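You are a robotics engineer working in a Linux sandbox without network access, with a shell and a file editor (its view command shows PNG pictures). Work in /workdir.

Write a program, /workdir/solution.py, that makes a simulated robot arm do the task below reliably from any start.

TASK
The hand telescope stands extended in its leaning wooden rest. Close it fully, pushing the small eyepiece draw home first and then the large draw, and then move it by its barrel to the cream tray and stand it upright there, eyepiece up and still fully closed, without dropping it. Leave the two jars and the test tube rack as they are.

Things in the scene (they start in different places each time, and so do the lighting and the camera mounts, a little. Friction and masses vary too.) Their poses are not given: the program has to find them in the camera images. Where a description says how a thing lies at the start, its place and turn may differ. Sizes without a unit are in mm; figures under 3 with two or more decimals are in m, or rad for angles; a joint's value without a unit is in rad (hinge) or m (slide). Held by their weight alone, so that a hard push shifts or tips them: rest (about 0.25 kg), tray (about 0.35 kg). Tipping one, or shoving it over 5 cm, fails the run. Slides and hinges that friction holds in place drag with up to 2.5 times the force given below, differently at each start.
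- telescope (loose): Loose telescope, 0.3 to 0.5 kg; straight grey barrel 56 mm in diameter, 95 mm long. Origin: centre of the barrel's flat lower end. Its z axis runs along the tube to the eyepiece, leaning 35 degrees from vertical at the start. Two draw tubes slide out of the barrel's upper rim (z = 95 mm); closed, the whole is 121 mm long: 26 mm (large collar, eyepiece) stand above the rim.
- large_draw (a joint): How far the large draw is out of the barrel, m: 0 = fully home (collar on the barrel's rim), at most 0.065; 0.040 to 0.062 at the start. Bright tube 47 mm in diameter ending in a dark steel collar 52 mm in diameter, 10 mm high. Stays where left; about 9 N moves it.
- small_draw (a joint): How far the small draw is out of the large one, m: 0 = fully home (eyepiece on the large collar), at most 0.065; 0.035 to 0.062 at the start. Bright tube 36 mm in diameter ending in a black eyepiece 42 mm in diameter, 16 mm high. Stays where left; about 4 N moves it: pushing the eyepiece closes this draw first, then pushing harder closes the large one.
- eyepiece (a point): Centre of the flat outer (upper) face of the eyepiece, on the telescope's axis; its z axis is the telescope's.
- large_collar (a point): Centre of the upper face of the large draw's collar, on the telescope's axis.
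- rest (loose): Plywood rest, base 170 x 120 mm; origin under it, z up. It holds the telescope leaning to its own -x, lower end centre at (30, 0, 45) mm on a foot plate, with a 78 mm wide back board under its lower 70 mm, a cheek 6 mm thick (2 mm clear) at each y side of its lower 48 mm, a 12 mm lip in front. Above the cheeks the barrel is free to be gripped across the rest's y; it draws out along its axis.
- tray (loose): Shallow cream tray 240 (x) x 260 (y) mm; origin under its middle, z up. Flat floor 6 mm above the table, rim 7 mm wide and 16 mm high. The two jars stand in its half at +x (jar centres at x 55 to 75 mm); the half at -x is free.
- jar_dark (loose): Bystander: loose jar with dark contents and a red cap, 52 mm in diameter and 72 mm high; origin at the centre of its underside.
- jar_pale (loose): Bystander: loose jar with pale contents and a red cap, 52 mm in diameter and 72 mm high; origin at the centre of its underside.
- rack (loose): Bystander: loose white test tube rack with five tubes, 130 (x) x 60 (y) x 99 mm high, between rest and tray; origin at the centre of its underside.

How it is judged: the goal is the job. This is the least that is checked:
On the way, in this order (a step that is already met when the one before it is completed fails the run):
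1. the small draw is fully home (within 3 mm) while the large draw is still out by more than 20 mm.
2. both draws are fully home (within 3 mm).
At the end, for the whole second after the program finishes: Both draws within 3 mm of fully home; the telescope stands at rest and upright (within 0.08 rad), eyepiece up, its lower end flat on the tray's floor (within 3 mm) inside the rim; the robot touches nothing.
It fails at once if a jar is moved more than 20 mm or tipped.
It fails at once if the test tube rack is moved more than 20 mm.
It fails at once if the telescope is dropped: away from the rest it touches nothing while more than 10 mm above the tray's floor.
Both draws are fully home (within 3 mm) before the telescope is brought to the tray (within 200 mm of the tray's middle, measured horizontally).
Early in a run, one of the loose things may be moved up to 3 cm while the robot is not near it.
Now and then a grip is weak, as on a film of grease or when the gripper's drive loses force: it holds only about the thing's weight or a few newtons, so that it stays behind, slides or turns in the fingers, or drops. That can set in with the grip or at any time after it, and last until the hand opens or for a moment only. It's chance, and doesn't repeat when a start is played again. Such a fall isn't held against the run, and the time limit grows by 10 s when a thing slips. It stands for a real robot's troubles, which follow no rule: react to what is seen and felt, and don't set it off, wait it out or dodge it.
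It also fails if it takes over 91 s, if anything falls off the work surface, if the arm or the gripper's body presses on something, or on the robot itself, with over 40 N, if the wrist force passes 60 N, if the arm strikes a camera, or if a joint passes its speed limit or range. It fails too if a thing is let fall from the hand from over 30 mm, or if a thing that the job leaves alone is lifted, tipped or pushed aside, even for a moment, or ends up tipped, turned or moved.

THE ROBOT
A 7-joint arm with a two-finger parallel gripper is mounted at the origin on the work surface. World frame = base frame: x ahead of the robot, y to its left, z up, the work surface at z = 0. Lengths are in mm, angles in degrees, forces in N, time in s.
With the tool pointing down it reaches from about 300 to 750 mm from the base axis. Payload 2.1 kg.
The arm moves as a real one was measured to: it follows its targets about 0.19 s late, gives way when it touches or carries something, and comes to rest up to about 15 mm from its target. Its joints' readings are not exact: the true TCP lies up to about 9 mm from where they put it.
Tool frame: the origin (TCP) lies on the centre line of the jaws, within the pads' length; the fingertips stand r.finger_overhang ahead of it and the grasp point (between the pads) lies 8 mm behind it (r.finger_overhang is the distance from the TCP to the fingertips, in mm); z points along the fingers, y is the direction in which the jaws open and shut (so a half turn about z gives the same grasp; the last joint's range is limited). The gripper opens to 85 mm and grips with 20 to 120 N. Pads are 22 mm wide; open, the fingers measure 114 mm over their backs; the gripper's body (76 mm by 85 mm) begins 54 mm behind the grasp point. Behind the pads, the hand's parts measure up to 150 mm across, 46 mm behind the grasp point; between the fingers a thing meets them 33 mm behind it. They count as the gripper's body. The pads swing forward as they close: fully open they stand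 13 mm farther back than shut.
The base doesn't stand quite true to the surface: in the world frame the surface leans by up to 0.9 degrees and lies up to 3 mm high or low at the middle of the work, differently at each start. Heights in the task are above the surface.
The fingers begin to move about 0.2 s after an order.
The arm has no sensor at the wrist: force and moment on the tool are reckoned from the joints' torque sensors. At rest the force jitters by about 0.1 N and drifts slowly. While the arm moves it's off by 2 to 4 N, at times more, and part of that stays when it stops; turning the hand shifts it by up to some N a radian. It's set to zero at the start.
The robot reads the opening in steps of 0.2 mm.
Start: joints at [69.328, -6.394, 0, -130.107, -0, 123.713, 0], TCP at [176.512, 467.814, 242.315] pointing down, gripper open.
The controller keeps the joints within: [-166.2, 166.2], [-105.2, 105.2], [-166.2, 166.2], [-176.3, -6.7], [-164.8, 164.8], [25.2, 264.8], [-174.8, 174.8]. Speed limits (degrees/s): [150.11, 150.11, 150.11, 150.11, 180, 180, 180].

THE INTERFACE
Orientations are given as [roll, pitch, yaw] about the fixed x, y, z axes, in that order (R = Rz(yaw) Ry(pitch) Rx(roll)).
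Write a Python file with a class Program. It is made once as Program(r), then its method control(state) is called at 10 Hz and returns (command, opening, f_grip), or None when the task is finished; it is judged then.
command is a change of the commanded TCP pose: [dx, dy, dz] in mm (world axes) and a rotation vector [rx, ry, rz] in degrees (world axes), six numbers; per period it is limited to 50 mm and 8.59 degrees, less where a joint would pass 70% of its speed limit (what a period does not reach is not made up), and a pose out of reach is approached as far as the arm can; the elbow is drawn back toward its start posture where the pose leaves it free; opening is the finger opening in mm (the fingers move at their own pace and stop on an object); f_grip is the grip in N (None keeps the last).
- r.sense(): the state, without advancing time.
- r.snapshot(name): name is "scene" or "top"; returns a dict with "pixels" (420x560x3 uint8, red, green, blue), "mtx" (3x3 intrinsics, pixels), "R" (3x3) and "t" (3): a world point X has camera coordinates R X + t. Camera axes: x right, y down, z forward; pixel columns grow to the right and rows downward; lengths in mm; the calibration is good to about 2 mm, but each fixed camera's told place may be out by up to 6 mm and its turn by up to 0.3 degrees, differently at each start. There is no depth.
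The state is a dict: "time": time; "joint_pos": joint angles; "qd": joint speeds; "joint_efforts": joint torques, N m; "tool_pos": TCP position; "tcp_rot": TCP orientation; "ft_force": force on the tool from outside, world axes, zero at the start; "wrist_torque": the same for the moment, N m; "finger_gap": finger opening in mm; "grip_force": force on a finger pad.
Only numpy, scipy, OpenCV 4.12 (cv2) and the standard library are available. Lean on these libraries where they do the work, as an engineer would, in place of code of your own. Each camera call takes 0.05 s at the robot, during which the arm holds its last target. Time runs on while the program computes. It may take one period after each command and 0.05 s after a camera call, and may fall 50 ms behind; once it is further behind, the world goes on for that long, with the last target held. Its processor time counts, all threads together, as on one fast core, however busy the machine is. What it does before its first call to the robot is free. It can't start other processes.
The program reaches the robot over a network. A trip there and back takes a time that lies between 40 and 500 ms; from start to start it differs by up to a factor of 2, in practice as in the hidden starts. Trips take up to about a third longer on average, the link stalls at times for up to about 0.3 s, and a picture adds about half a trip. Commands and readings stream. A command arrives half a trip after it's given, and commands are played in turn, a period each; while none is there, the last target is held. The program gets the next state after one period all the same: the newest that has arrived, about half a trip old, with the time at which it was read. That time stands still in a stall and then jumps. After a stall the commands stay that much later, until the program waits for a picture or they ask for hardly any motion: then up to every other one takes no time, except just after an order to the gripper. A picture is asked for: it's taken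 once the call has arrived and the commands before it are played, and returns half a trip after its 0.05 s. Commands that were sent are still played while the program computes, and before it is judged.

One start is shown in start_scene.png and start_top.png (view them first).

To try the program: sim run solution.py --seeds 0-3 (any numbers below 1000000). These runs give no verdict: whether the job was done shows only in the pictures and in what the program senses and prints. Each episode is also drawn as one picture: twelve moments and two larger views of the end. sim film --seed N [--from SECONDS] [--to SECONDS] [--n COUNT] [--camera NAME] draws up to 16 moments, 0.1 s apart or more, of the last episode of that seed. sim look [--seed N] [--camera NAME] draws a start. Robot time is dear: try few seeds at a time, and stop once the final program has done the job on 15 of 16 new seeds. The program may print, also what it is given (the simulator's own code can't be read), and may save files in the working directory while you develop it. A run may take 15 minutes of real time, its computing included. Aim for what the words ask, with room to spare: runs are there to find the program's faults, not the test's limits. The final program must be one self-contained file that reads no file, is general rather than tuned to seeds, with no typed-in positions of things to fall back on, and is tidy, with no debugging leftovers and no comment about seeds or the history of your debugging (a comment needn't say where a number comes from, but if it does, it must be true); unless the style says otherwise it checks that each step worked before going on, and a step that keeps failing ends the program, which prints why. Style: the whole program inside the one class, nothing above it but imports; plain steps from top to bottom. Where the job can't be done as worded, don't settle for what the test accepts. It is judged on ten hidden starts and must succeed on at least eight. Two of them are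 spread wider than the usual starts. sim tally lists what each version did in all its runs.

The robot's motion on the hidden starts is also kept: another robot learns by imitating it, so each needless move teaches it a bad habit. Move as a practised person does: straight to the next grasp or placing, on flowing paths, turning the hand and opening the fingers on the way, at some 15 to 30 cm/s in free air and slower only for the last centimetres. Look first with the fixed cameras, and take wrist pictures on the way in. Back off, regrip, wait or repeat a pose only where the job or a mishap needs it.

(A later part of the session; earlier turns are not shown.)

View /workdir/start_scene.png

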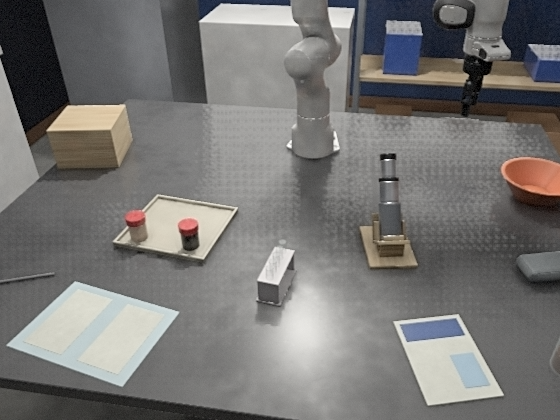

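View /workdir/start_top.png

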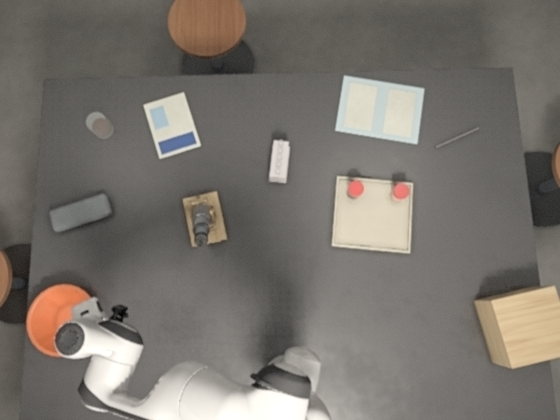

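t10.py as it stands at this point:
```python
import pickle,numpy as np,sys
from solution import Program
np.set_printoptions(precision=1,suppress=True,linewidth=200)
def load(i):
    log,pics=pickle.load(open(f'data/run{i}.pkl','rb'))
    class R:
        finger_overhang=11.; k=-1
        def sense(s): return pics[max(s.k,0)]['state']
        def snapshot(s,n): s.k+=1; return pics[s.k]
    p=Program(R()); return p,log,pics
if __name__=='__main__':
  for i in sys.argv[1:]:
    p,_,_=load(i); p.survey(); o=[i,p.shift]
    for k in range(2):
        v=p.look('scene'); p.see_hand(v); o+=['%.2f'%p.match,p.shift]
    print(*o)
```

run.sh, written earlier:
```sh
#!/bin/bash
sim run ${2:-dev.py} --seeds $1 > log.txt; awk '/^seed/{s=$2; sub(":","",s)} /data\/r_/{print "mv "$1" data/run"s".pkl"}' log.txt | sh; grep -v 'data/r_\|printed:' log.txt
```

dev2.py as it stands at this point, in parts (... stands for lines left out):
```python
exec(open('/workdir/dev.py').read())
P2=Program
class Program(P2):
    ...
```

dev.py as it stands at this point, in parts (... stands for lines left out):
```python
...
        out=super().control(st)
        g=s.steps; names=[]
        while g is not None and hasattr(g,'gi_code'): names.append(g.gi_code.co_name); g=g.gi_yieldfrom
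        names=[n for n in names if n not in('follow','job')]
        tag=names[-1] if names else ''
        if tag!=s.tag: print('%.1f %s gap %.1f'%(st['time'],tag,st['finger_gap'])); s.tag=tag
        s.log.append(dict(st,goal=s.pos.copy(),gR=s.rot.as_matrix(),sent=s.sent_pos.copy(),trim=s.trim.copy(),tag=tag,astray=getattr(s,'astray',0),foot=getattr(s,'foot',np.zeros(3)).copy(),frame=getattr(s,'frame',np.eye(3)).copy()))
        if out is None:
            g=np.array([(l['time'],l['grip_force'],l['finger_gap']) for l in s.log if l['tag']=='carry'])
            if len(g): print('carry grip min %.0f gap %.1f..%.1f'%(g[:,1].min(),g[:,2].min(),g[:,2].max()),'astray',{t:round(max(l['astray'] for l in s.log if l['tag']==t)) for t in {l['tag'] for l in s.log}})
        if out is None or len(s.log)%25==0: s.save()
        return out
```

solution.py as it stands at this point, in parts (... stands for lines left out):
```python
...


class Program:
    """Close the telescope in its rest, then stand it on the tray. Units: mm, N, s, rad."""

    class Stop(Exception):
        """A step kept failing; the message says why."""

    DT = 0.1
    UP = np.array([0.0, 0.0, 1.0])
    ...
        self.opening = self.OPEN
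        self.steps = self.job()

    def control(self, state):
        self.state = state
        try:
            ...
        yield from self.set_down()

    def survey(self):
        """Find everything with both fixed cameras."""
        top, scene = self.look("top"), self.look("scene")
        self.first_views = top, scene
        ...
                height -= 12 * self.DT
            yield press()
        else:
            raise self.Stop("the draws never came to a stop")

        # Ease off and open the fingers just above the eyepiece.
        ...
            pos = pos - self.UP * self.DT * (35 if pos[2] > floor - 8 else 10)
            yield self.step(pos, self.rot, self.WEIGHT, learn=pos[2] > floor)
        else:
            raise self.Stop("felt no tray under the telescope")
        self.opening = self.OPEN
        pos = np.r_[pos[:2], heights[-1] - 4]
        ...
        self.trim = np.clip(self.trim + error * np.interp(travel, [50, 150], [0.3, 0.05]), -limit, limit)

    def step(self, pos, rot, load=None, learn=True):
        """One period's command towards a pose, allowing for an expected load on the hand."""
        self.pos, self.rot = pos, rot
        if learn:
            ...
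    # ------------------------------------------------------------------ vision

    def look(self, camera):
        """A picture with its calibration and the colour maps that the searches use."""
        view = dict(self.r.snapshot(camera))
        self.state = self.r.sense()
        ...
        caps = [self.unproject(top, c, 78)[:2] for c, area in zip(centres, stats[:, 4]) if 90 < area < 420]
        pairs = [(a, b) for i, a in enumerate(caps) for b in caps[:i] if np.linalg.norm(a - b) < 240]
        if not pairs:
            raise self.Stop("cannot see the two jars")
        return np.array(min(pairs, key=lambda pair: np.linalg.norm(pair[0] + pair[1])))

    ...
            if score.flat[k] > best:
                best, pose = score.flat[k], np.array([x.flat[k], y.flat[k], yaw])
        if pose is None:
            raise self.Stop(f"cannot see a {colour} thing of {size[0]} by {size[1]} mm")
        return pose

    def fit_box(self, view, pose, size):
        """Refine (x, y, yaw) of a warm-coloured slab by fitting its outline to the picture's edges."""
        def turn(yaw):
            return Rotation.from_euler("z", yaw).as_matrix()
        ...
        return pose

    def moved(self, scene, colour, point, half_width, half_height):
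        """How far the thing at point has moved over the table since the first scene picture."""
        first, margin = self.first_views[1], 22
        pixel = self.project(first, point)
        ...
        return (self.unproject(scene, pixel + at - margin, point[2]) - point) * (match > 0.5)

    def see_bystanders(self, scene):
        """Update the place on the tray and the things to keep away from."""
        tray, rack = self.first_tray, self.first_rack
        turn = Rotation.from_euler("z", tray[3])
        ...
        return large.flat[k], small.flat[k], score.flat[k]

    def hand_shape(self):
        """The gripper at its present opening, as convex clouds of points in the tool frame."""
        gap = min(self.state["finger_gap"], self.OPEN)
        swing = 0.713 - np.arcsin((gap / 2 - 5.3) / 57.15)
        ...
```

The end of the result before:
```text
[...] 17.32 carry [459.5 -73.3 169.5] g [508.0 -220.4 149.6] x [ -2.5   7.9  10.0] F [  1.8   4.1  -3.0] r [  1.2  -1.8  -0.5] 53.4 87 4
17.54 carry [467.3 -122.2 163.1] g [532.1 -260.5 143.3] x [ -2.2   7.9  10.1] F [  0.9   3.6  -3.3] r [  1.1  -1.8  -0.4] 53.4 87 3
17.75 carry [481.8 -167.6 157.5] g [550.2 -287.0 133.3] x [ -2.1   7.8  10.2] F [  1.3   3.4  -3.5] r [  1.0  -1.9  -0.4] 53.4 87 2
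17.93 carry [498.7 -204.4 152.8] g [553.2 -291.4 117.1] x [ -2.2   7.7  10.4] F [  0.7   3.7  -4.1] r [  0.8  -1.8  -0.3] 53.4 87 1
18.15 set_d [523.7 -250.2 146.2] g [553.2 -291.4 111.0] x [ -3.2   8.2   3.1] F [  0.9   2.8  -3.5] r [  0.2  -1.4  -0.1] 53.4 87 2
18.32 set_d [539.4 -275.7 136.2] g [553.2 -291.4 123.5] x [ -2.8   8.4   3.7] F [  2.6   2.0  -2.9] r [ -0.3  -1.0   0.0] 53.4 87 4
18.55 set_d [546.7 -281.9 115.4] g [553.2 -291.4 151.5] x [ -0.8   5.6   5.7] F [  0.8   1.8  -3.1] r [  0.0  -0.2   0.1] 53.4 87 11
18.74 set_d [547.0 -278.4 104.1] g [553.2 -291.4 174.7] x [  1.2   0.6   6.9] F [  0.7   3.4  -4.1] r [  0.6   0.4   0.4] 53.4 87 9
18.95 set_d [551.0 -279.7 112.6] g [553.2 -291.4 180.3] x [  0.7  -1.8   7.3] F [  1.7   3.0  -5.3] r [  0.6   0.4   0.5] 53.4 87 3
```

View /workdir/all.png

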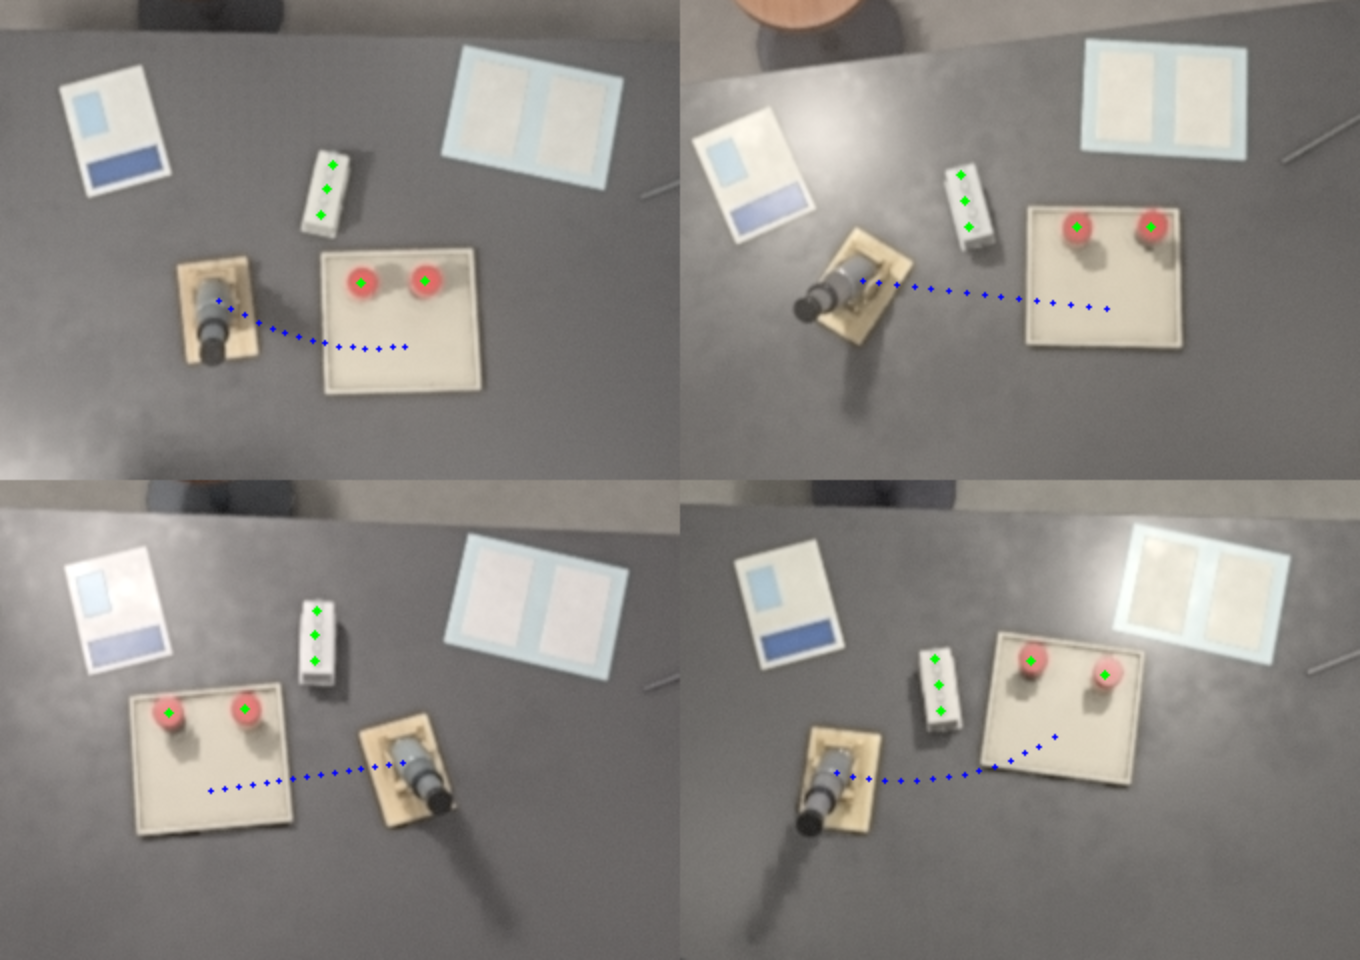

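```bash
cd /workdir; cp solution.py v1.py; cat > solution.py <<'E'
import cv2
import numpy as np
from scipy import ndimage, optimize
from scipy.spatial.transform import Rotation, Slerp


class Program:
    """Close the telescope in its rest, then stand it on the tray. Units: mm, N, s, rad.

    The telescope's pose is its foot (the centre of its lower end) and a frame whose columns are
    across (away from the back board), side (the way the jaws close) and axis (towards the eyepiece).
    """

    class Stop(Exception):
        """The job cannot go on; the message says why."""

    DT = 0.1
    UP = np.array([0.0, 0.0, 1.0])

    # The things.
    BARREL_LENGTH, CLOSED_LENGTH = 95.0, 121.0
    WEIGHT = np.array([0.0, 0.0, -4.0])
    REST_BASE, TRAY, RACK = (170, 120, 10), (240, 260, 16), (130, 60, 70)
    FOOT_IN_REST = np.array([30.0, 0.0, 45.0])
    SPOT_ON_TRAY = np.array([-52.0, 0.0, 6.0])

    # For each posture of the telescope: its lean, the hand's lean (degrees), and the TCP's place in its
    # frame for the grip. At the rest the hand leans less than the telescope, to keep the wrist well bent.
    POSTURES = {"in rest": (35, 15, (-4, 0, 73)), "standing": (0, 0, (0, 0, 76)), "lying": (90, 30, (0, 0, 62))}
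    OPEN, SHUT, GRIP_FORCE = 85.0, 0.0, 80.0
    PAD_HALF_WIDTH = 11.0
    HOVER = 40.0
    CARRY_HEIGHT = 130.0

    # The arm: links (a, d, alpha), joint ranges (degrees), and springs that describe how it gives way.
    LINKS = ((0, 333, 0), (0, 0, -90), (0, 316, 90), (82.5, 0, 90), (-82.5, 384, -90), (0, 0, 90), (88, 0, 90))
    RANGES = np.array([[-166.2, -105.2, -166.2, -176.3, -164.8, 25.2, -174.8],
                       [166.2, 105.2, 166.2, -6.7, 164.8, 264.8, 174.8]])
    FLANGE, TOOL = 107.0, 269.4
    JOINT_SPRINGS = np.diag([40.0, 30, 50, 25, 35, 25, 10])
    FLANGE_SPRINGS = np.diag([400.0, 400, 400, 15, 15, 15])

    def __init__(self, r):
        self.r = r
        self.state = r.sense()
        self.start_joints = np.array(self.state["joint_pos"])
        self.start_pose = self.measured()
        self.pos, self.rot = self.start_pose              # where the hand is meant to be
        self.sent_pos, self.sent_rot = self.start_pose    # where it is commanded to be
        self.history = [self.start_pose] * 12             # the latest commands, less their allowance for load
        self.trim = np.zeros(6)                           # how far the arm falls short of its commands
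        self.astray = 0.0                                 # how far it is off its path in spite of the trim
        self.opening = self.OPEN
        self.flipped = False                              # the hand is half a turn about its own axis
        self.shaken = False                               # a slip or fall may have pulled a draw out
        self.steps = self.job()

    def control(self, state):
        self.state = state
        try:
            return next(self.steps, None)
        except self.Stop as why:
            print("Stopped:", why)
            return None

    # ---------------------------------------------------------------- the job

    def job(self):
        self.survey()
        for _ in range(4):
            yield from self.reach()
            yield from self.close_telescope()
            if (yield from self.grip_barrel()) and (yield from self.carry()) and (yield from self.set_down()):
                break
            yield from self.find_again()
            if self.posture == "standing" and self.on_tray():
                break
        else:
            raise self.Stop("the telescope was not standing on the tray after four tries")
        if self.shaken:
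            yield from self.press_home()
        print("The telescope stands closed on the tray.")

    def survey(self):
        """Find everything with both fixed cameras."""
        top, scene = self.first_views = self.look("top"), self.look("scene")
        self.first_jars = self.find_jars(top)
        rest = self.find_box(top, "wood", self.REST_BASE, (0, 0), 850)
        tray = self.find_box(top, "cream", self.TRAY, self.first_jars.mean(0), 130)
        self.first_rack = self.find_box(top, "white", self.RACK, (rest[:2] + tray[:2]) / 2, 300)

        to_jars = self.first_jars.mean(0) - tray[:2]
        tray[2] += np.pi / 2 * np.round((np.arctan2(to_jars[1], to_jars[0]) - tray[2]) / (np.pi / 2))
        tray = self.fit_box(top, tray, self.TRAY)
        tray_in_scene = self.fit_box(scene, tray, self.TRAY)
        self.relate_cameras(tray, tray_in_scene)
        self.first_tray, self.tray_yaw = np.r_[tray_in_scene[:2], 0] + self.shift, tray[2]

        rest = self.fit_box(top, rest, self.REST_BASE)
        self.first_rest = self.fit_box(scene, rest, self.REST_BASE)
        self.relate_cameras(rest, self.first_rest)
        self.rest_relation = rest, self.first_rest
        if not self.see_in_rest(scene):
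            raise self.Stop("cannot see the telescope in its rest")

    def reach(self):
        """Swing over to the telescope, setting the fingers on the way, and look again from there."""
        self.opening = self.OPEN if self.closed() else self.SHUT
        pos, rot = self.hover_pose()
        yield from self.follow(self.swing(pos + 25 * self.UP, rot) + [(pos, rot, 120)])
        yield from self.hold(3)
        self.look_closely()
        pos, rot = self.hover_pose()
        if np.linalg.norm(pos - self.pos) > 18:
            yield from self.follow([(pos, rot, 120)])

    def close_telescope(self):
        """Push the draws home, and see that they are."""
        for _ in range(3):
            if self.closed():
                return
            if self.opening != self.SHUT:
                yield from self.follow([self.hover_pose() + (150,)])
                self.opening = self.SHUT
                yield from self.hold(8)
            stop = yield from self.push_draws()
            self.look_closely(longest=stop + 12)
        if not self.closed():
            raise self.Stop(f"the draws stay out by {self.large:.0f} and {self.small:.0f} mm")

    def push_draws(self, least_drag=0.0):
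        """Push the eyepiece with the shut fingertips: the small draw goes home, then the large one.

        A push straight along the leaning axis would shove the rest over the table, so the fingertips also
        bear towards the back board, which turns the force nearly vertical. Returns the length at the stop.
        """
        across, _, axis = self.frame.T
        tip = self.tip(self.pos, self.rot)
        height, touch = tip[2], self.length()
        offset, joining = self.pos - self.push_pose(height)[0], max(height - touch - 8, 1)

        # Come down to the eyepiece, joining its axis.
        while height > touch:
            height = max(height - 70 * self.DT, touch)
            pos, rot = self.push_pose(height)
            yield self.step(pos + offset * np.clip((height - touch - 8) / joining, 0, 1), rot)

        zero = self.state["ft_force"] @ axis
        force, felt, contact, drift = 0.0, 0.0, None, np.zeros(2)

        def press():
            """One period of pushing with that force at that height, steering against the rest's drift."""
            nonlocal tip, felt, contact, drift
            tip = self.tip(*self.measured())
            felt += 0.6 * (self.state["ft_force"] @ axis - zero - felt)
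            if contact is None and felt > 2.5:
                contact = tip[:2]
            if contact is not None:
                drift += 0.4 * (tip[:2] - contact - drift)
            bear = max(force - 2, 0) * across[2]
            pos, rot = self.push_pose(height)
            return self.step(pos - 0.8 * self.frame[:, :2] @ drift, rot, force * axis + bear * across, learn=False)

        # Each draw in turn: build up its usual drag, then move it with the force that is felt.
        for out, home, usual in ((self.small, self.CLOSED_LENGTH + self.large, 5), (self.large, self.CLOSED_LENGTH, 14)):
            if out < 3:
                continue
            for force in np.linspace(force, max(force + 1, usual), 4)[1:]:
                yield press()
            begin = height
            for tick in range(40):
                end = home - 0.7 * max(drift[0], 0)
                height = max(height - (35 if tick < 5 else 55) * self.DT, end)
                if felt > force or tip[2] < begin - 10:
                    force += 0.3 * (felt - force)
                yield press()
                if height == end:
                    break

        # Lean on it until it moves no further and pushes back harder than the draw dragged.
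        drag, heights = max(force, felt, least_drag), []
        for tick in range(50):
            force = min(force + 1.5, drag + 5)
            heights.append(tip[2])
            if tick >= 4 and felt > drag + 3 and heights[-3] - heights[-1] < 1:
                break
            if tick < 4 or (tick >= 8 and felt < drag + 3):
                height -= 12 * self.DT
            yield press()
        else:
            raise self.Stop("the draws never came to a stop")

        # Ease off and open the fingers just above the eyepiece.
        stop = tip[2]
        for tick, (force, height) in enumerate(np.linspace((force, height), (0, stop + 8), 5)[1:]):
            if tick == 2:
                self.opening = self.OPEN
            yield press()
        yield from self.hold(8, learn=False)
        return stop

    def grip_barrel(self):
        """Slide the open fingers down over the barrel and grip it. False if they are blocked or miss it."""
        grip, rot = self.grip_pose()
        way_in = self.way_in()
        zero = self.state["ft_force"] @ way_in
        for command in self.follow([(grip + 45 * way_in, rot, 80), (grip, rot, 80)]):
            yield command
            if self.state["ft_force"] @ way_in - zero > 10:
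                return self.mishap("the fingers met something on their way down")
        for _ in range(15):
            error = self.state["tool_pos"] - grip
            if error @ way_in < 13 and np.linalg.norm(np.cross(error, way_in)) < 6:
                break
            yield self.step(grip, rot)
        else:
            return self.mishap("the fingers did not get down to the barrel")

        self.opening, gaps = self.SHUT, [self.OPEN]
        for _ in range(20):
            yield self.step(grip, rot, learn=gaps[-1] > 75)
            gaps.append(self.state["finger_gap"])
            if self.state["grip_force"] > self.GRIP_FORCE / 2 or (gaps[-1] < 60 and gaps[-1] > gaps[-4] - 0.3):
                break
        if not 47 < gaps[-1] < 59:
            return self.mishap(f"the fingers closed to {gaps[-1]:.0f} mm, not on the barrel")
        return True

    def carry(self):
        """Lift the telescope out and take it round the rack to the tray, turning it upright. False if it is lost."""
        now, upright = Rotation.from_matrix(self.frame), self.choose_upright()
        turn = Slerp([0, 1], Rotation.concatenate([now, upright]))
        in_rest = self.posture == "in rest"
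        out = self.foot + 32 * self.way_in()
        early = 0.4 if in_rest else 0.1
        path = [(out, now, 90), (np.r_[out[:2], self.CARRY_HEIGHT], turn(early), 160)]
        line = self.way_round(out[:2], self.spot[:2])
        run = np.linspace(0, 1, len(line))
        last = self.spot[2] + 60 if in_rest else self.CARRY_HEIGHT
        heights = np.interp(run, [0, 0.35, 1], [self.CARRY_HEIGHT, self.CARRY_HEIGHT, last])
        for xy, z, s in zip(line[1:], heights[1:], run[1:]):
            path.append((np.r_[xy, z], turn(min(early + s, 1)), 240))
        path.append((self.spot + 22 * self.UP, upright, 100))

        # If it slips until the collar or the eyepiece is between the pads, it hangs lower: carry it higher.
        held, lower = min(self.state["finger_gap"], 54), 0.0
        for pos, rot in self.trajectory([self.hand_for(foot, rot) + (speed,) for foot, rot, speed in path], tail=0.25):
            narrower = held - self.state["finger_gap"]
            if narrower > 20:
                self.shaken = True
                return self.mishap("the telescope slipped out of the fingers")
            if narrower > 2.5:
                self.shaken = True
                lower = min(lower + 12, 28 if narrower < 9 else 42)
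            yield self.step(pos + lower * self.UP, rot, self.WEIGHT)
        return True

    def set_down(self):
        """Lower the telescope until the tray takes it, let go and draw back. False if it is not left standing."""
        pos, floor = self.pos, self.pos[2] - 22
        heights, forces = [], []
        for tick in range(60):
            heights.append(self.state["tool_pos"][2])
            forces.append(self.state["ft_force"][2])
            if self.state["finger_gap"] < 30:
                self.shaken = True
                return self.mishap("the telescope slipped out of the fingers")
            stalled = tick > 5 and heights[-3] - heights[-1] < 1 and heights[-1] - pos[2] > 6
            if stalled and forces[-1] - np.median(forces[:5]) > 3.5:
                break
            pos = pos - self.UP * self.DT * (40 if pos[2] > floor - 12 else 12)
            yield self.step(pos, self.rot, self.WEIGHT, learn=pos[2] > floor)
        else:
            raise self.Stop("felt no tray under the telescope")

        self.opening = self.OPEN
        self.pos = np.r_[pos[:2], heights[-1] - 4]
        yield from self.hold(5, learn=False)
        away = self.UP - self.rot.apply(self.UP)
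        yield from self.follow([(self.pos + 110 * away / np.linalg.norm(away), self.rot, 200)])
        return self.see_standing(self.look("scene")) or self.mishap("the telescope is not standing where it was put")

    # ---------------------------------------------------------------- mishaps

    def mishap(self, what):
        print(f"{self.state['time']:.1f} s: {what}")
        return False

    def find_again(self):
        """Let go and find the telescope: still in its rest, or else standing or lying somewhere."""
        was_open, self.opening = self.opening == self.OPEN, self.OPEN
        self.pos = self.pos + (0 if was_open else 0)
        yield from self.hold(0 if was_open else 5)
        clear = np.r_[self.pos[:2], max(self.pos[2] + 20, 230)]
        yield from self.follow([(clear, self.rot, 200)])
        self.relate_cameras(*self.rest_relation)
        if self.see_in_rest(self.look("scene"), longest=self.CLOSED_LENGTH + 60):
            self.flipped = self.shaken = False
            return

        # From the start pose the arm hides nothing, and its shadows are those of the first pictures.
        yield from self.follow(self.swing(*self.start_pose))
        yield from self.hold(3)
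        top, scene = self.look("top"), self.look("scene")
        self.see_bystanders(scene)
        self.see_loose(top, scene)
        self.shaken = True
        self.choose_flip()

    def press_home(self):
        """Make sure of the draws by pressing on the eyepiece of the standing telescope."""
        self.large, self.small = 0.0, 20.0
        self.opening = self.SHUT
        pos, rot = self.push_pose(self.length() + 2 * self.HOVER)
        yield from self.follow(self.swing(pos, rot))
        yield from self.hold(3)
        self.see_hand(self.look("scene"))
        yield from self.push_draws(least_drag=20)
        yield from self.follow([(self.pos + 70 * self.UP, self.rot, 200)])
        if not self.see_standing(self.look("scene")):
            raise self.Stop("the telescope no longer stands on the tray")

    # ---------------------------------------------------------------- poses and paths

    @property
    def foot(self):
        return self.seen_foot + self.shift

    def set_pose(self, posture, seen_foot, yaw):
        self.posture, self.seen_foot, self.yaw = posture, seen_foot, yaw
        self.frame = Rotation.from_euler("xyz", [0, -np.radians(self.POSTURES[posture][0]), yaw]).as_matrix()

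    def length(self):
        return self.CLOSED_LENGTH + self.large + self.small

    def closed(self):
        return self.large + self.small < 4

    def on_tray(self):
        place = Rotation.from_euler("z", -self.tray_yaw).apply(self.foot - self.spot) + self.SPOT_ON_TRAY
        return np.all(abs(place[:2]) < np.array(self.TRAY[:2]) / 2 - 40)

    def way_in(self):
        """The direction from which the hand comes to the barrel, and in which it lifts it."""
        return self.UP if self.posture == "lying" else self.frame[:, 2]

    def grip_pose(self):
        _, lean, place = self.POSTURES[self.posture]
        rot = Rotation.from_euler("ZYXZ", [self.yaw, -np.radians(lean), np.pi, np.pi * self.flipped])
        return self.foot + self.frame @ place, rot

    def tip(self, pos, rot):
        """The edge of the shut fingertips that bears on the eyepiece, in the telescope's frame."""
        return (pos + rot.apply([self.PAD_HALF_WIDTH, 0, self.r.finger_overhang]) - self.foot) @ self.frame

    def push_pose(self, height):
        """The hand's pose with the fingertips that far up the telescope's axis."""
        pos, rot = self.grip_pose()
        return pos + self.frame @ ([self.PAD_HALF_WIDTH - 2, 0, height] - self.tip(pos, rot)), rot

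    def hover_pose(self):
        if not self.closed():
            return self.push_pose(self.length() + self.HOVER)
        pos, rot = self.grip_pose()
        return pos + 75 * self.way_in(), rot

    def hand_for(self, foot, rot):
        """The hand's pose that puts the gripped telescope's foot there, with its frame turned to rot."""
        pos, hand = self.grip_pose()
        turn = rot * Rotation.from_matrix(self.frame).inv()
        return foot + turn.apply(pos - self.foot), turn * hand

    def swing(self, pos, rot):
        """Waypoints on an arc about the robot's base, rising early and sinking late."""
        (r0, a0), (r1, a1) = ((np.hypot(*p[:2]), np.arctan2(p[1], p[0])) for p in (self.pos, pos))
        rise = pos[2] - self.pos[2]
        turn = Slerp([0, 1], Rotation.concatenate([self.rot, rot]))
        path = []
        for s in np.linspace(0, 1, 13)[1:]:
            radius, angle = r0 + s * (r1 - r0), a0 + s * (a1 - a0)
            z = self.pos[2] + rise * (1 - (1 - s) ** 3 if rise > 0 else s ** 4)
            path.append((np.array([radius * np.cos(angle), radius * np.sin(angle), z]), turn(s), 280))
        return path

    def way_round(self, start, end):
        """The straightest curve over the table that keeps the telescope away from the rack and the jars."""
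        s = np.linspace(0, 1, 15)[:, None]
        inward = -(start + end) / np.linalg.norm(start + end)
        for bow in range(0, 201, 10):
            line = start + s * (end - start) + 4 * s * (1 - s) * bow * inward
            room = np.linalg.norm(line[:, None] - self.obstacles, axis=2).min(1)
            if room.min() >= min(100, room[0] - 3, room[-1] - 3) or np.linalg.norm(line[7]) < 370:
                break
        return line

    def placings(self, before=()):
        """(cost, rotation) for each way the upright telescope could be turned on the tray."""
        now = Rotation.from_matrix(self.frame)
        for turn in (0, 30, -30, 60, -60, 90, -90, 120, -120, 150, -150):
            upright = Rotation.from_euler("z", self.yaw + np.radians(turn))
            pos, rot = self.hand_for(self.spot, upright)
            body = pos - np.outer([60, 110, 160], rot.apply(self.UP))
            room = np.linalg.norm(body[:, None, :2] - self.obstacles, axis=2).min(1)
            crowded = np.any((room < 95) & (body[:, 2] < 150)) and self.posture == "lying"
            lifted = self.hand_for(np.r_[self.foot[:2], self.CARRY_HEIGHT], now)
            strain = self.strain([*before, lifted, (pos + 60 * self.UP, rot), (pos, rot)])
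            yield max(strain, 1) + 5 * crowded + abs(turn) / 1000, upright

    def choose_upright(self):
        """The least turn of the telescope about its own axis that lets the arm place it comfortably."""
        tried = []
        for cost, upright in self.placings():
            tried.append((cost, upright))
            if cost < 1.2:
                break
        return min(tried, key=lambda placing: placing[0])[1]

    def choose_flip(self):
        """Of the two ways round that the hand can grip a fallen telescope, take the one that suits the arm."""
        costs = []
        for self.flipped in (False, True):
            costs.append(min(cost for cost, _ in self.placings([self.grip_pose()])))
        self.flipped = self.posture == "lying" and costs[1] < costs[0]

    # ---------------------------------------------------------------- the arm

    def measured(self):
        return np.array(self.state["tool_pos"]), Rotation.from_euler("xyz", self.state["tcp_rot"], degrees=True)

    def kinematics(self, joints, reach):
        """Position, rotation matrix and Jacobian (m, rad) of the point at reach along the last joint's axis."""
        twists = Rotation.from_euler("XZ", np.c_[np.array(self.LINKS)[:, 2], joints], degrees=True).as_matrix()
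        pos, rot, origins, axes = np.zeros(3), np.eye(3), [], []
        for (a, d, _), twist in zip(self.LINKS, twists):
            pos, rot = pos + a * rot[:, 0] + d * rot @ twist[:, 2], rot @ twist
            origins.append(pos)
            axes.append(rot[:, 2])
        pos = pos + reach * rot[:, 2]
        return pos, rot, np.c_[np.cross(axes, pos - origins) / 1000, axes].T

    def give(self, force):
        """How far a force on the TCP displaces (mm) and turns (rad) the hand."""
        flange, tool = (self.kinematics(self.state["joint_pos"], reach)[2] for reach in (self.FLANGE, self.TOOL))
        springs = self.JOINT_SPRINGS + flange.T @ self.FLANGE_SPRINGS @ flange
        return tool @ np.linalg.solve(springs, tool[:3].T @ force) * [1000, 1000, 1000, 1, 1, 1]

    def strain(self, poses):
        """How near the arm would come to a joint limit or a singularity through these poses; over 1 is too near."""
        joints, worst = np.array(self.state["joint_pos"]), 0.0
        for goal, goal_rot in poses:
            for left in range(10, 0, -1):
                pos, rot, jacobian = self.kinematics(joints, self.TOOL)
                move = np.r_[(goal - pos) / 1000, (goal_rot * Rotation.from_matrix(rot).inv()).as_rotvec()] / left
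                inverse = jacobian.T @ np.linalg.inv(jacobian @ jacobian.T + 1e-4 * np.eye(6))
                drawn_back = 0.1 * (self.start_joints - joints) * [0, 1, 1, 1, 1, 1, 0]
                joints = joints + np.degrees(inverse @ move) + (np.eye(7) - inverse @ jacobian) @ drawn_back
                margin = min((joints - self.RANGES[0]).min(), (self.RANGES[1] - joints).min())
                ease = np.linalg.svd(jacobian * np.c_[[1, 1, 1, 0.3, 0.3, 0.3]], compute_uv=False)[-1]
                worst = max(worst, 2 - margin / 12, 0.05 / ease)
        return worst

    def learn_trim(self):
        """Compare the arm with the recent command that it is following by now, whatever the link's delay."""
        pos, rot = self.measured()
        errors = np.array([np.r_[p - pos, (q * rot.inv()).as_rotvec()] for p, q in self.history[-11:-3]])
        travel = np.linalg.norm(errors[0, :3] - errors[-1, :3])
        errors = np.array([np.interp(np.linspace(0, 7, 71), range(8), e) for e in errors.T]).T - self.trim
        error = errors[np.linalg.norm(errors * [1, 1, 1, 100, 100, 100], axis=1).argmin()]
        self.astray = np.linalg.norm(error[:3])
        limit = np.array([50, 50, 50, 0.3, 0.3, 0.3])
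        self.trim = np.clip(self.trim + error * np.interp(travel, [50, 150], [0.3, 0.05]), -limit, limit)

    def step(self, pos, rot, load=None, learn=True):
        """One period's command towards a pose, allowing for an expected load on the hand."""
        if np.linalg.norm(self.state["ft_force"]) > 45:
            raise self.Stop("the hand presses too hard on something")
        self.pos, self.rot = pos, rot
        if learn:
            self.learn_trim()
        give = np.zeros(6) if load is None else self.give(load)
        extra = self.trim - give
        move = pos + extra[:3] - self.sent_pos
        turn = (Rotation.from_rotvec(extra[3:]) * rot * self.sent_rot.inv()).as_rotvec(degrees=True)
        move *= 45 / max(np.linalg.norm(move), 45)
        turn *= 8 / max(np.linalg.norm(turn), 8)
        self.sent_pos = self.sent_pos + move
        self.sent_rot = Rotation.from_rotvec(turn, degrees=True) * self.sent_rot
        self.history = self.history[1:] + [(self.sent_pos + give[:3], Rotation.from_rotvec(give[3:]) * self.sent_rot)]
        return np.r_[move, turn], self.opening, self.GRIP_FORCE

    def hold(self, ticks, learn=True):
        for _ in range(ticks):
            yield self.step(self.pos, self.rot, learn=learn)

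    def trajectory(self, waypoints, tail=0.48):
        """A pose per period through (position, rotation, speed) waypoints, with rounded corners and soft ends."""
        points = np.array([self.pos] + [w[0] for w in waypoints])
        rots = Rotation.concatenate([self.rot] + [w[1] for w in waypoints])
        spans = np.maximum(np.linalg.norm(np.diff(points, axis=0), axis=1) / [w[2] for w in waypoints],
                           (rots[1:] * rots[:-1].inv()).magnitude() / np.radians(60))
        times = np.r_[0, np.cumsum(spans + 1e-3)]
        turn, weights, waited = Slerp(times, rots), np.hanning(12)[1:-1] / np.hanning(12).sum(), 0
        for t in np.arange(self.DT, times[-1] + tail, self.DT):
            near = np.clip(t + np.linspace(-0.45, 0, 10), 0, times[-1])
            pose = np.array([weights @ np.interp(near, times, c) for c in points.T]), turn(min(weights @ near, times[-1]))
            yield pose
            while self.astray > 25 and t > 0.7:
                waited += 1
                if waited > 30:
                    raise self.Stop("the arm cannot follow its path")
                yield pose

    def follow(self, waypoints):
        """Move through waypoints. The trim is left alone until the arm is under way and its friction has settled."""
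        for tick, (pos, rot) in enumerate(self.trajectory(waypoints)):
            yield self.step(pos, rot, learn=tick >= 7)

    # ---------------------------------------------------------------- cameras

    def look(self, camera):
        """A picture with its calibration and the colour maps that the searches use."""
        view = dict(self.r.snapshot(camera))
        self.state = self.r.sense()
        rgb = cv2.GaussianBlur(view["pixels"].astype(np.float32), (0, 0), 0.7)
        table = rgb[100:320:4, 100:460:4]
        rgb /= np.median(table / (table.mean(2, keepdims=True) + 1), axis=(0, 1))    # the table is grey
        red, green, blue = cv2.split(rgb)
        grey = (red + green + blue) / 3
        yellow = (red - blue) / (3 * grey + 30)
        view.update(eye=-view["R"].T @ view["t"], shade=np.log(grey + 10), warm=red - blue, yellow=yellow,
                    wood=np.clip((yellow - 0.02) / 0.08, 0, 1), cream=np.clip(yellow / 0.035, 0, 1),
                    white=np.clip(grey - 4 * abs(red - blue), 0, 255) / 150,
                    red=(red - 2 * green + blue) / (3 * grey + 30))
        return view

    def look_closely(self, longest=np.inf):
        """With the hand at the telescope, see both in one picture, and whatever has been moved."""
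        scene = self.look("scene")
        self.see_hand(scene)
        self.see_bystanders(scene)
        if self.posture == "in rest" and not self.see_in_rest(scene, longest):
            raise self.Stop("cannot see the telescope in its rest")

    @staticmethod
    def project(view, points):
        rays = (points @ view["R"].T + view["t"]) @ view["mtx"].T
        return rays[..., :2] / rays[..., 2:]

    @staticmethod
    def unproject(view, pixel, z):
        ray = view["R"].T @ np.linalg.solve(view["mtx"], np.r_[pixel, 1])
        return view["eye"] + ray * (z - view["eye"][2]) / ray[2]

    def sample(self, view, colour, points):
        pixels = self.project(view, points)
        return ndimage.map_coordinates(view[colour], [pixels[..., 1], pixels[..., 0]], order=1, mode="nearest")

    def relate_cameras(self, in_top, in_scene):
        """Set the shift from the scene camera's coordinates to the arm's, from a point on the table seen by both.

        It is the least-squares compromise between both lines of sight and the height of the table.
        """
        points = np.r_[in_top[:2], 0], np.r_[in_scene[:2], 0]
        rays = [(p - view["eye"]) / np.linalg.norm(p - view["eye"]) for p, view in zip(points, self.first_views)]
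        off_top, off_scene = (np.eye(3) - np.outer(ray, ray) for ray in rays)
        self.depth_cues = weight, pull = off_top + 2 * np.outer(self.UP, self.UP), off_top @ (points[0] - points[1])
        self.shift = np.linalg.solve(weight + off_scene, pull)

    # ---------------------------------------------------------------- seeing the things

    def find_jars(self, top):
        _, _, stats, centres = cv2.connectedComponentsWithStats((top["red"] > 0.07).astype(np.uint8))
        caps = [self.unproject(top, c, 78)[:2] for c, area in zip(centres, stats[:, 4]) if 90 < area < 420]
        pairs = [(a, b) for i, a in enumerate(caps) for b in caps[:i] if np.linalg.norm(a - b) < 240]
        if not pairs:
            raise self.Stop("cannot see the two jars")
        return np.array(min(pairs, key=lambda pair: np.linalg.norm(pair[0] + pair[1])))

    def find_box(self, top, colour, size, centre, radius):
        """Rough (x, y, yaw) of a rectangle of that colour and size, ahead of the robot and near centre."""
        cell, half = 5.0, np.hypot(*size[:2]) / 2 + 20
        reach, cells = radius + half, int(half / cell)
        x, y = np.mgrid[max(centre[0] - reach, 150):centre[0] + reach:cell, centre[1] - reach:centre[1] + reach:cell]
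        plan = self.sample(top, colour, np.dstack([x, y, np.full_like(x, size[2])]))
        allowed = (np.hypot(x - centre[0], y - centre[1]) < radius) & (x > 280)
        a, b = np.mgrid[-cells:cells + 1, -cells:cells + 1] * cell
        best, pose = 0.15, None
        for yaw in np.radians(np.arange(-90, 90, 6)):
            c, s = np.cos(yaw), np.sin(yaw)
            out = np.maximum(abs(a * c + b * s) - size[0] / 2, abs(b * c - a * s) - size[1] / 2)
            inside, outside = (out < 0) & (out > -25), (out > 0) & (out < 18)
            score = cv2.filter2D(plan, -1, np.float32(inside / inside.sum() - outside / outside.sum())) * allowed
            k = score.argmax()
            if score.flat[k] > best:
                best, pose = score.flat[k], np.array([x.flat[k], y.flat[k], yaw])
        if pose is None:
            raise self.Stop(f"cannot see a {colour} thing of {size[0]} by {size[1]} mm")
        return pose

    def fit_box(self, view, pose, size):
        """Refine (x, y, yaw) of a warm-coloured slab by fitting its outline to the picture's edges."""
        def turn(yaw):
            return Rotation.from_euler("z", yaw).as_matrix()

        eye = (view["eye"] - [pose[0], pose[1], 0]) @ turn(pose[2])
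        points, normals = [], []
        for normal in np.array([[1, 0, 0], [-1, 0, 0], [0, 1, 0], [0, -1, 0]]):
            along = np.cross(self.UP, normal)
            out, half = abs(normal) @ size / 2, abs(along) @ size / 2
            z = 0 if eye @ normal > out else size[2]
            for s in np.arange(5 - half, half - 4, 4.0):
                points.append(out * normal + s * along + z * self.UP)
                normals.append(normal)
        points, normals = np.array(points), np.array(normals)

        for width in (26, 12, 7):
            steps = np.arange(-width, width + 0.1, 0.5)
            lines = (points[:, None] + steps[:, None] * normals[:, None]) @ turn(pose[2]).T + [pose[0], pose[1], 0]
            fall = -ndimage.gaussian_filter1d(self.sample(view, "warm", lines), 3, axis=1, order=1, mode="nearest")
            at, strength = fall.argmax(1), fall.max(1)
            weight = np.clip(strength / np.percentile(strength, 70), 0, 1) ** 2 * (at > 2) * (at < len(steps) - 3)
            edges = lines[np.arange(len(at)), at]

            def misfit(q):
                return weight * ((((edges - [q[0], q[1], 0]) @ turn(q[2]) - points) * normals).sum(1) - q[3])

            pose = optimize.least_squares(misfit, [*pose, 0], loss="cauchy", f_scale=width / 8,
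                                          x_scale=[1, 1, 0.01, 1]).x[:3]
        return pose

    def moved(self, scene, colour, point, half_width, half_height):
        """How far the thing at point has moved over the table since the first scene picture."""
        first, margin = self.first_views[1], 22
        pixel = self.project(first, point)
        size = 2 * half_width + 1, 2 * half_height + 1
        patch = cv2.getRectSubPix(first[colour], size, tuple(pixel))
        area = cv2.getRectSubPix(scene[colour], (size[0] + 2 * margin, size[1] + 2 * margin), tuple(pixel))
        _, match, _, at = cv2.minMaxLoc(cv2.matchTemplate(area, patch, cv2.TM_CCOEFF_NORMED))
        return (self.unproject(scene, pixel + at - margin, point[2]) - point) * (match > 0.5)

    def see_bystanders(self, scene):
        """Update the place on the tray and the things to keep away from."""
        tray = self.first_tray + self.moved(scene, "cream", self.first_tray, 60, 40)
        self.spot = tray + Rotation.from_euler("z", self.tray_yaw).apply(self.SPOT_ON_TRAY)
        jars = [jar + self.moved(scene, "red", np.r_[jar, 70], 14, 14)[:2] for jar in self.first_jars]
        rack, yaw = self.first_rack[:2], self.first_rack[2]
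        rack = rack + self.moved(scene, "white", np.r_[rack, 45], 18, 26)[:2]
        self.obstacles = np.vstack([jars, rack + np.outer([-45, 0, 45], [np.cos(yaw), np.sin(yaw)])])

    def see_in_rest(self, scene, longest=np.inf):
        """Take the telescope's pose from that of its rest, and measure the draws. False if it is not there."""
        moved = self.moved(scene, "wood", np.r_[self.first_rest[:2], 20], 32, 28)
        rest = self.fit_box(scene, self.first_rest + moved * [1, 1, 0], self.REST_BASE)
        foot = np.r_[rest[:2], 0] + Rotation.from_euler("z", rest[2]).apply(self.FOOT_IN_REST)
        self.set_pose("in rest", foot, rest[2])

        # The shade along the side that faces the camera shows collar and eyepiece as dark bands.
        axis = self.frame[:, 2]
        side = np.cross(axis, scene["eye"] - foot)
        side /= np.linalg.norm(side)
        angles = np.radians(np.linspace(-45, 45, 9))
        ring = np.outer(np.cos(angles), np.cross(side, axis)) + np.outer(np.sin(angles), side)
        heights = np.arange(60, 280, 0.5)
        shade = np.median(self.sample(scene, "shade", foot + heights[:, None, None] * axis + 23 * ring), axis=1)
        total = np.cumsum(shade) * 0.5

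        def band(low, high):
            return (np.interp(high, heights, total) - np.interp(low, heights, total)) / (high - low)

        large, small = np.mgrid[-5:68:0.5, 0:68:0.5]
        collar, end = self.BARREL_LENGTH + large, self.CLOSED_LENGTH + large + small
        score = band(collar - 7, collar) - band(collar, collar + 10) + 0.7 * (band(end, end + 6) - band(end - 8, end))
        score += np.clip(small / 6, 0, 1) * (0.7 * (band(end - 23, end - 16) - band(end - 16, end - 8))
                                             + 0.5 * (band(collar + 11, collar + 17) - band(collar + 2, collar + 9)))
        k = (score * (end <= longest)).argmax()
        self.large, self.small = large.flat[k], small.flat[k]
        self.contrast = score.flat[k]
        return score.flat[k] > 0.5

    def mark_changes(self, view, first):
        change = abs(view["shade"] - first["shade"]) / 0.25 + abs(view["yellow"] - first["yellow"]) / 0.05
        view["changed"] = np.clip(change - 0.15, 0, 1)

    def likeness(self, view, posture, x, y, yaw):
        """For arrays of poses of its middle: how much the picture looks like the closed telescope there."""
        flat = np.c_[-np.cos(yaw), -np.sin(yaw), 0 * x]
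        axis = flat if posture == "lying" else 0 * flat + self.UP
        foot = np.c_[x, y, 0 * x + 3] + (28 * self.UP - 60 * axis if posture == "lying" else 0)
        side = np.cross(axis, view["eye"] - foot)
        side /= np.linalg.norm(side, axis=1, keepdims=True)
        frames = np.stack([np.cross(side, axis), side, axis], axis=1)

        def at(colour, radius, degrees, heights):
            angle, height = (g.ravel() for g in np.meshgrid(np.radians(degrees), heights))
            local = np.c_[radius * np.cos(angle), radius * np.sin(angle), height]
            return self.sample(view, colour, foot[:, None] + local @ frames)

        front, edges, barrel = (-50, -25, 0, 25, 50), (-90, 90), (8, 24, 40, 56, 72, 88)
        head = np.c_[at("shade", 26, front, [100]), at("shade", 21, front, [110, 116])].mean(1)
        new = (at("changed", 28, front, barrel).mean(1) + at("changed", 21, front, [100, 110, 116]).mean(1)) / 2
        around = np.c_[at("changed", 35, edges, barrel), at("changed", 30, edges, [110, 118])].mean(1)
        outline = sum(abs(at(colour, 24, edges, barrel) - at(colour, 32, edges, barrel)) / scale
                      for colour, scale in (("shade", 0.3), ("yellow", 0.05)))
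        dark = np.clip(at("shade", 28, front, [80, 88]).mean(1) - head, -0.5, 0.7)
        return new - 0.6 * around + new * (dark + 0.6 * np.clip(outline, 0, 1).mean(1))

    def fit_loose(self, views, posture, guess, room):
        """The best (likeness, (x, y, yaw)) within room of a guess, over the views together."""
        def unlike(pose):
            return -np.mean([self.likeness(view, posture, *pose) for view in views], axis=0)

        fit = optimize.differential_evolution(unlike, np.c_[np.subtract(guess, room), np.add(guess, room)], popsize=20,
                                              maxiter=25, polish=False, vectorized=True, updating="deferred", seed=0)
        return -fit.fun, fit.x

    def see_standing(self, scene):
        """True if the telescope stands near its place on the tray; its pose is then updated."""
        self.mark_changes(scene, self.first_views[1])
        likeness, pose = self.fit_loose([scene], "standing", (*self.spot[:2], 0), (40, 40, 0))
        self.liked = likeness
        if likeness < 0.9:
            return False
        self.set_pose("standing", np.r_[pose[:2], 3], np.arctan2(pose[1], pose[0]))
        self.shift, self.flipped = self.spot - self.seen_foot, False
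        return True

    def see_loose(self, top, scene):
        """Find the fallen telescope where the pictures differ from the first ones."""
        for view, first in zip((top, scene), self.first_views):
            self.mark_changes(view, first)
        x, y = np.mgrid[200:900:5.0, -650:650:5.0]
        points = np.dstack([x, y, np.full_like(x, 30)])
        both = ndimage.gaussian_filter(self.sample(top, "changed", points) * self.sample(scene, "changed", points), 4)
        fits = []
        for _ in range(3):
            k = both.argmax()
            guess = x.flat[k], y.flat[k], 0
            both[np.hypot(x - guess[0], y - guess[1]) < 80] = 0
            fits += [self.fit_loose((top, scene), posture, guess, (60, 60, turn)) + (posture,)
                     for posture, turn in (("lying", np.pi), ("standing", 0))]
        likeness, pose, posture = max(fits, key=lambda fit: fit[0])
        self.fits = fits
        if likeness < 0.6:
            raise self.Stop("cannot find the fallen telescope")

        in_top, in_scene = (self.fit_loose([view], posture, pose, (room, room, 0.15))[1]
                            for view, room in ((top, 12), (scene, 18)))
        self.relate_cameras(in_top, in_scene)
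        foot = np.r_[in_scene[:2], 3]
        if posture == "lying":
            yaw = (in_top[2] + in_scene[2]) / 2
            foot = foot + [60 * np.cos(yaw), 60 * np.sin(yaw), 28]
        else:
            yaw = np.arctan2(foot[1], foot[0])
        self.set_pose(posture, foot, yaw)
        self.large = self.small = 0.0

    # ---------------------------------------------------------------- seeing the hand

    def hand_shape(self):
        """The gripper at its present opening, as convex clouds of points in the tool frame."""
        gap = min(self.state["finger_gap"], self.OPEN)
        swing = 0.713 - np.arcsin((gap / 2 - 5.3) / 57.15)
        turn = np.array([[np.cos(swing), -np.sin(swing)], [np.sin(swing), np.cos(swing)]])
        inner, outer = np.array([12.7, -90]), np.array([30.6, -96.5])
        knuckle, elbow, joint = inner + turn @ [37.2, 43], outer + turn @ [31.5, -4.1], outer + turn @ [37.6, 43]
        pad = np.array([gap / 2 + 6, knuckle[1] + 8])
        circle = np.c_[np.cos(np.arange(12) * np.pi / 6), np.sin(np.arange(12) * np.pi / 6)]
        parts = [np.vstack([np.c_[circle * radii, np.full(12, z)] for radii, z in rings])
                 for rings in (((38, -158), (38, -120)), (((34, 38), -120), ((30, 42), -98), ((28, 20), -70)))]
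        for a, b, radius, width in ((inner, knuckle, 5, 19), (outer, elbow, 7, 10), (elbow, joint, 6, 13),
                                    (joint, knuckle, 6, 9), (pad, pad + [-1, 31], 5.5, 11)):
            bar = np.vstack([a + radius * circle, b + radius * circle])
            parts += [np.vstack([np.c_[np.full(24, x), bar * [side, 1]] for x in (-width, width)]) for side in (-1, 1)]
        return parts

    def see_hand(self, scene):
        """Find the black gripper's outline; where it shows tells how the camera and the joint readings disagree."""
        pos, rot = self.measured()
        outlines = [self.project(scene, rot.apply(part) + pos) for part in self.hand_shape()]
        zoom, margin = 3, 10
        corner = np.floor(np.vstack(outlines).min(0)) - 5
        size = (np.vstack(outlines).max(0) + 6 - corner).astype(int)
        mask = np.zeros(size[::-1] * zoom, np.float32)
        for outline in outlines:
            cv2.fillConvexPoly(mask, cv2.convexHull(np.int32((outline - corner) * zoom * 16)), 1, shift=4)
        model = cv2.GaussianBlur(mask, (0, 0), 2)
        near_edge = cv2.GaussianBlur(abs(cv2.GaussianBlur(mask, (0, 0), 7) - model), (0, 0), 2) > 0.03

        # A pixel tells whether the gripper covers it only as far as the background is lighter than the gripper.
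        crop = np.c_[np.eye(2) / zoom, corner - margin]
        now, before = (cv2.warpAffine(view["shade"], crop, (size + 2 * margin) * zoom, borderMode=cv2.BORDER_REPLICATE,
                                      flags=cv2.INTER_LINEAR | cv2.WARP_INVERSE_MAP)
                       for view in (scene, self.first_views[1]))
        black = np.median(now[margin * zoom:-margin * zoom, margin * zoom:-margin * zoom][mask > 0])
        telling = np.clip(before - black, 0.02, 0.5)
        covered = np.clip((before - now) / np.maximum(before - black, 0.2), 0, 1)

        def total(picture, pattern):
            return cv2.matchTemplate(np.float32(telling * picture), np.float32(near_edge * pattern), cv2.TM_CCORR)

        weight = total(1, 1)
        seen, drawn = total(covered, 1) / weight, total(1, model) / weight
        spread = (total(covered ** 2, 1) / weight - seen ** 2) * (total(1, model ** 2) / weight - drawn ** 2)
        _, match, _, at = cv2.minMaxLoc((total(covered, model) / weight - seen * drawn) / np.sqrt(abs(spread) + 1e-6))
        self.match = match
        if match < 0.5:
            return

        # That fixes the shift across the line of sight; along it, the top camera and the table's height decide.
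        ray = pos - scene["eye"]
        shift = -(np.array(at) / zoom - margin) * (scene["R"][2] @ ray) / scene["mtx"][0, 0] @ scene["R"][:2]
        weight, pull = self.depth_cues
        self.shift = shift + ray * (ray @ (pull - weight @ shift)) / (ray @ weight @ ray)
E
python3 - <<'E'
d=open('/workdir/dev.py').read()
d=d.replace("if n not in('follow','job')]","if n not in('follow','job','hold')]").replace("foot=getattr(s,'foot',np.zeros(3)).copy()","foot=s.foot")
d=d.replace("    def control(","""    def see_standing(s,v):
        o=super().see_standing(v); print('  standing %.2f'%s.liked,s.seen_foot-s.spot); return o
    def see_loose(s,*a):
        try: super().see_loose(*a)
        finally: print('  loose',[('%.2f'%f[0],f[1],f[2]) for f in s.fits],s.posture,s.foot,'yaw %.0f'%np.degrees(s.yaw),s.shift)
    def choose_upright(s):
        u=super().choose_upright(); print('  turn %.0f'%np.degrees((u*Rotation.from_euler('z',-s.yaw)).as_rotvec()[2]),'flip',s.flipped); return u
    def control(""")
d=d.replace("if tag!=s.tag: print('%.1f %s gap %.1f'%(st['time'],tag,st['finger_gap'])); s.tag=tag","if tag!=s.tag: s.tl=getattr(s,'tl','')+' %s@%.1f'%(tag,st['time']); s.tag=tag\n        if out is None: print(s.tl)")
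d=d.replace("'astray',{t:round(max(l['astray'] for l in s.log if l['tag']==t)) for t in {l['tag'] for l in s.log}}","'astray %.0f'%max(l['astray'] for l in s.log)")
open('/workdir/dev.py','w').write(d)
E
python3 - <<'E'
from t10 import *
import time
for i in (0,5,6):
    p,log,pics=load(i); p.survey(); p.look_closely(); p.look_closely(133); print(i,p.shift,p.large,p.small,p.contrast)
    v=p.look('scene'); t=time.time(); print(p.see_standing(v),p.liked,time.time()-t,p.see_in_rest(v,181),p.contrast)
E
./run.sh 7-10
```

```text
0 [23.3 -6.2  2.7] 2.0 0.0 1.2821095875331334
True 1.920755386352539 0.03194761276245117 False 0.1908221290225077
5 [-0.4  0.7 -1.1] 0.0 0.0 1.6108108066377183
True 1.8223061561584473 0.031043529510498047 False 0.050676781790597314
6 [-4.3 -0.5  2.6] 1.0 0.0 1.2905602773030598
True 2.210897922515869 0.03253769874572754 False 0.07488450549897764
seed 7: stopped at 0.67 s: the program stopped with an error, or used up its computing time (0.67 s)
  peaks (forces smoothed over 0.04 s; joint_speed as a share of its limit): {'wrist_N': 0.03, 'joint_speed': 0.0}
    Traceback (most recent call last):
      File "/workdir/dev.py", line 24, in control
        out=super().control(st)
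      File "<string>", line 61, in control
      File "<string>", line 71, in job
      File "<string>", line 109, in reach
      File "<string>", line 363, in hover_pose
      File "<string>", line 358, in push_pose
      File "<string>", line 349, in grip_pose
      File "scipy/spatial/transform/_rotation.pyx", line 1413, in scipy.spatial.transform._rotation.Rotation.from_euler
    ValueError: Expected axis specification to be a non-empty string of upto 3 characters, got ZYXZ
      0.6 rest [ 588.4 -300.8   45. ] yaw -43.3 L 55.5 S 36.0 c 1.37
seed 8: stopped at 0.69 s: the program stopped with an error, or used up its computing time (0.69 s)
  peaks (forces smoothed over 0.04 s; joint_speed as a share of its limit): {'wrist_N': 0.03, 'joint_speed': 0.0}
    Traceback (most recent call last):
      File "/workdir/dev.py", line 24, in control
        out=super().control(st)
      File "<string>", line 61, in control
      File "<string>", line 71, in job
      File "<string>", line 109, in reach
      File "<string>", line 363, in hover_pose
      File "<string>", line 358, in push_pose
      File "<string>", line 349, in grip_pose
      File "scipy/spatial/transform/_rotation.pyx", line 1413, in scipy.spatial.transform._rotation.Rotation.from_euler
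    ValueError: Expected axis specification to be a non-empty string of upto 3 characters, got ZYXZ
      0.6 rest [586.9 295.7  45. ] yaw 17.3 L 46.5 S 42.0 c 1.44
seed 9: stopped at 0.84 s: the program stopped with an error, or used up its computing time (0.84 s)
  peaks (forces smoothed over 0.04 s; joint_speed as a share of its limit): {'wrist_N': 0.04, 'joint_speed': 0.0}
    Traceback (most recent call last):
      File "/workdir/dev.py", line 24, in control
        out=super().control(st)
      File "<string>", line 61, in control
      File "<string>", line 71, in job
      File "<string>", line 109, in reach
      File "<string>", line 363, in hover_pose
      File "<string>", line 358, in push_pose
      File "<string>", line 349, in grip_pose
      File "scipy/spatial/transform/_rotation.pyx", line 1413, in scipy.spatial.transform._rotation.Rotation.from_euler
    ValueError: Expected axis specification to be a non-empty string of upto 3 characters, got ZYXZ
      0.7 rest [ 643.1 -106.5   45. ] yaw 7.0 L 60.5 S 61.0 c 1.31
seed 10: stopped at 0.88 s: the program stopped with an error, or used up its computing time (0.88 s)
  peaks (forces smoothed over 0.04 s; joint_speed as a share of its limit): {'wrist_N': 0.03, 'joint_speed': 0.0}
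    Traceback (most recent call last):
      File "/workdir/dev.py", line 24, in control
        out=super().control(st)
      File "<string>", line 61, in control
      File "<string>", line 71, in job
      File "<string>", line 109, in reach
      File "<string>", line 363, in hover_pose
      File "<string>", line 358, in push_pose
      File "<string>", line 349, in grip_pose
      File "scipy/spatial/transform/_rotation.pyx", line 1413, in scipy.spatial.transform._rotation.Rotation.from_euler
    ValueError: Expected axis specification to be a non-empty string of upto 3 characters, got ZYXZ
      0.8 rest [672.9 177.3  45. ] yaw -15.4 L 47.0 S 60.5 c 1.54
4 run
mv: cannot stat 'data/r_1799217226231498.pkl': No such file or directory
mv: cannot stat 'data/r_1799217226153480.pkl': No such file or directory
mv: cannot stat 'data/r_1799217226246653.pkl': No such file or directory
mv: cannot stat 'data/r_1799217226067891.pkl': No such file or directory
```

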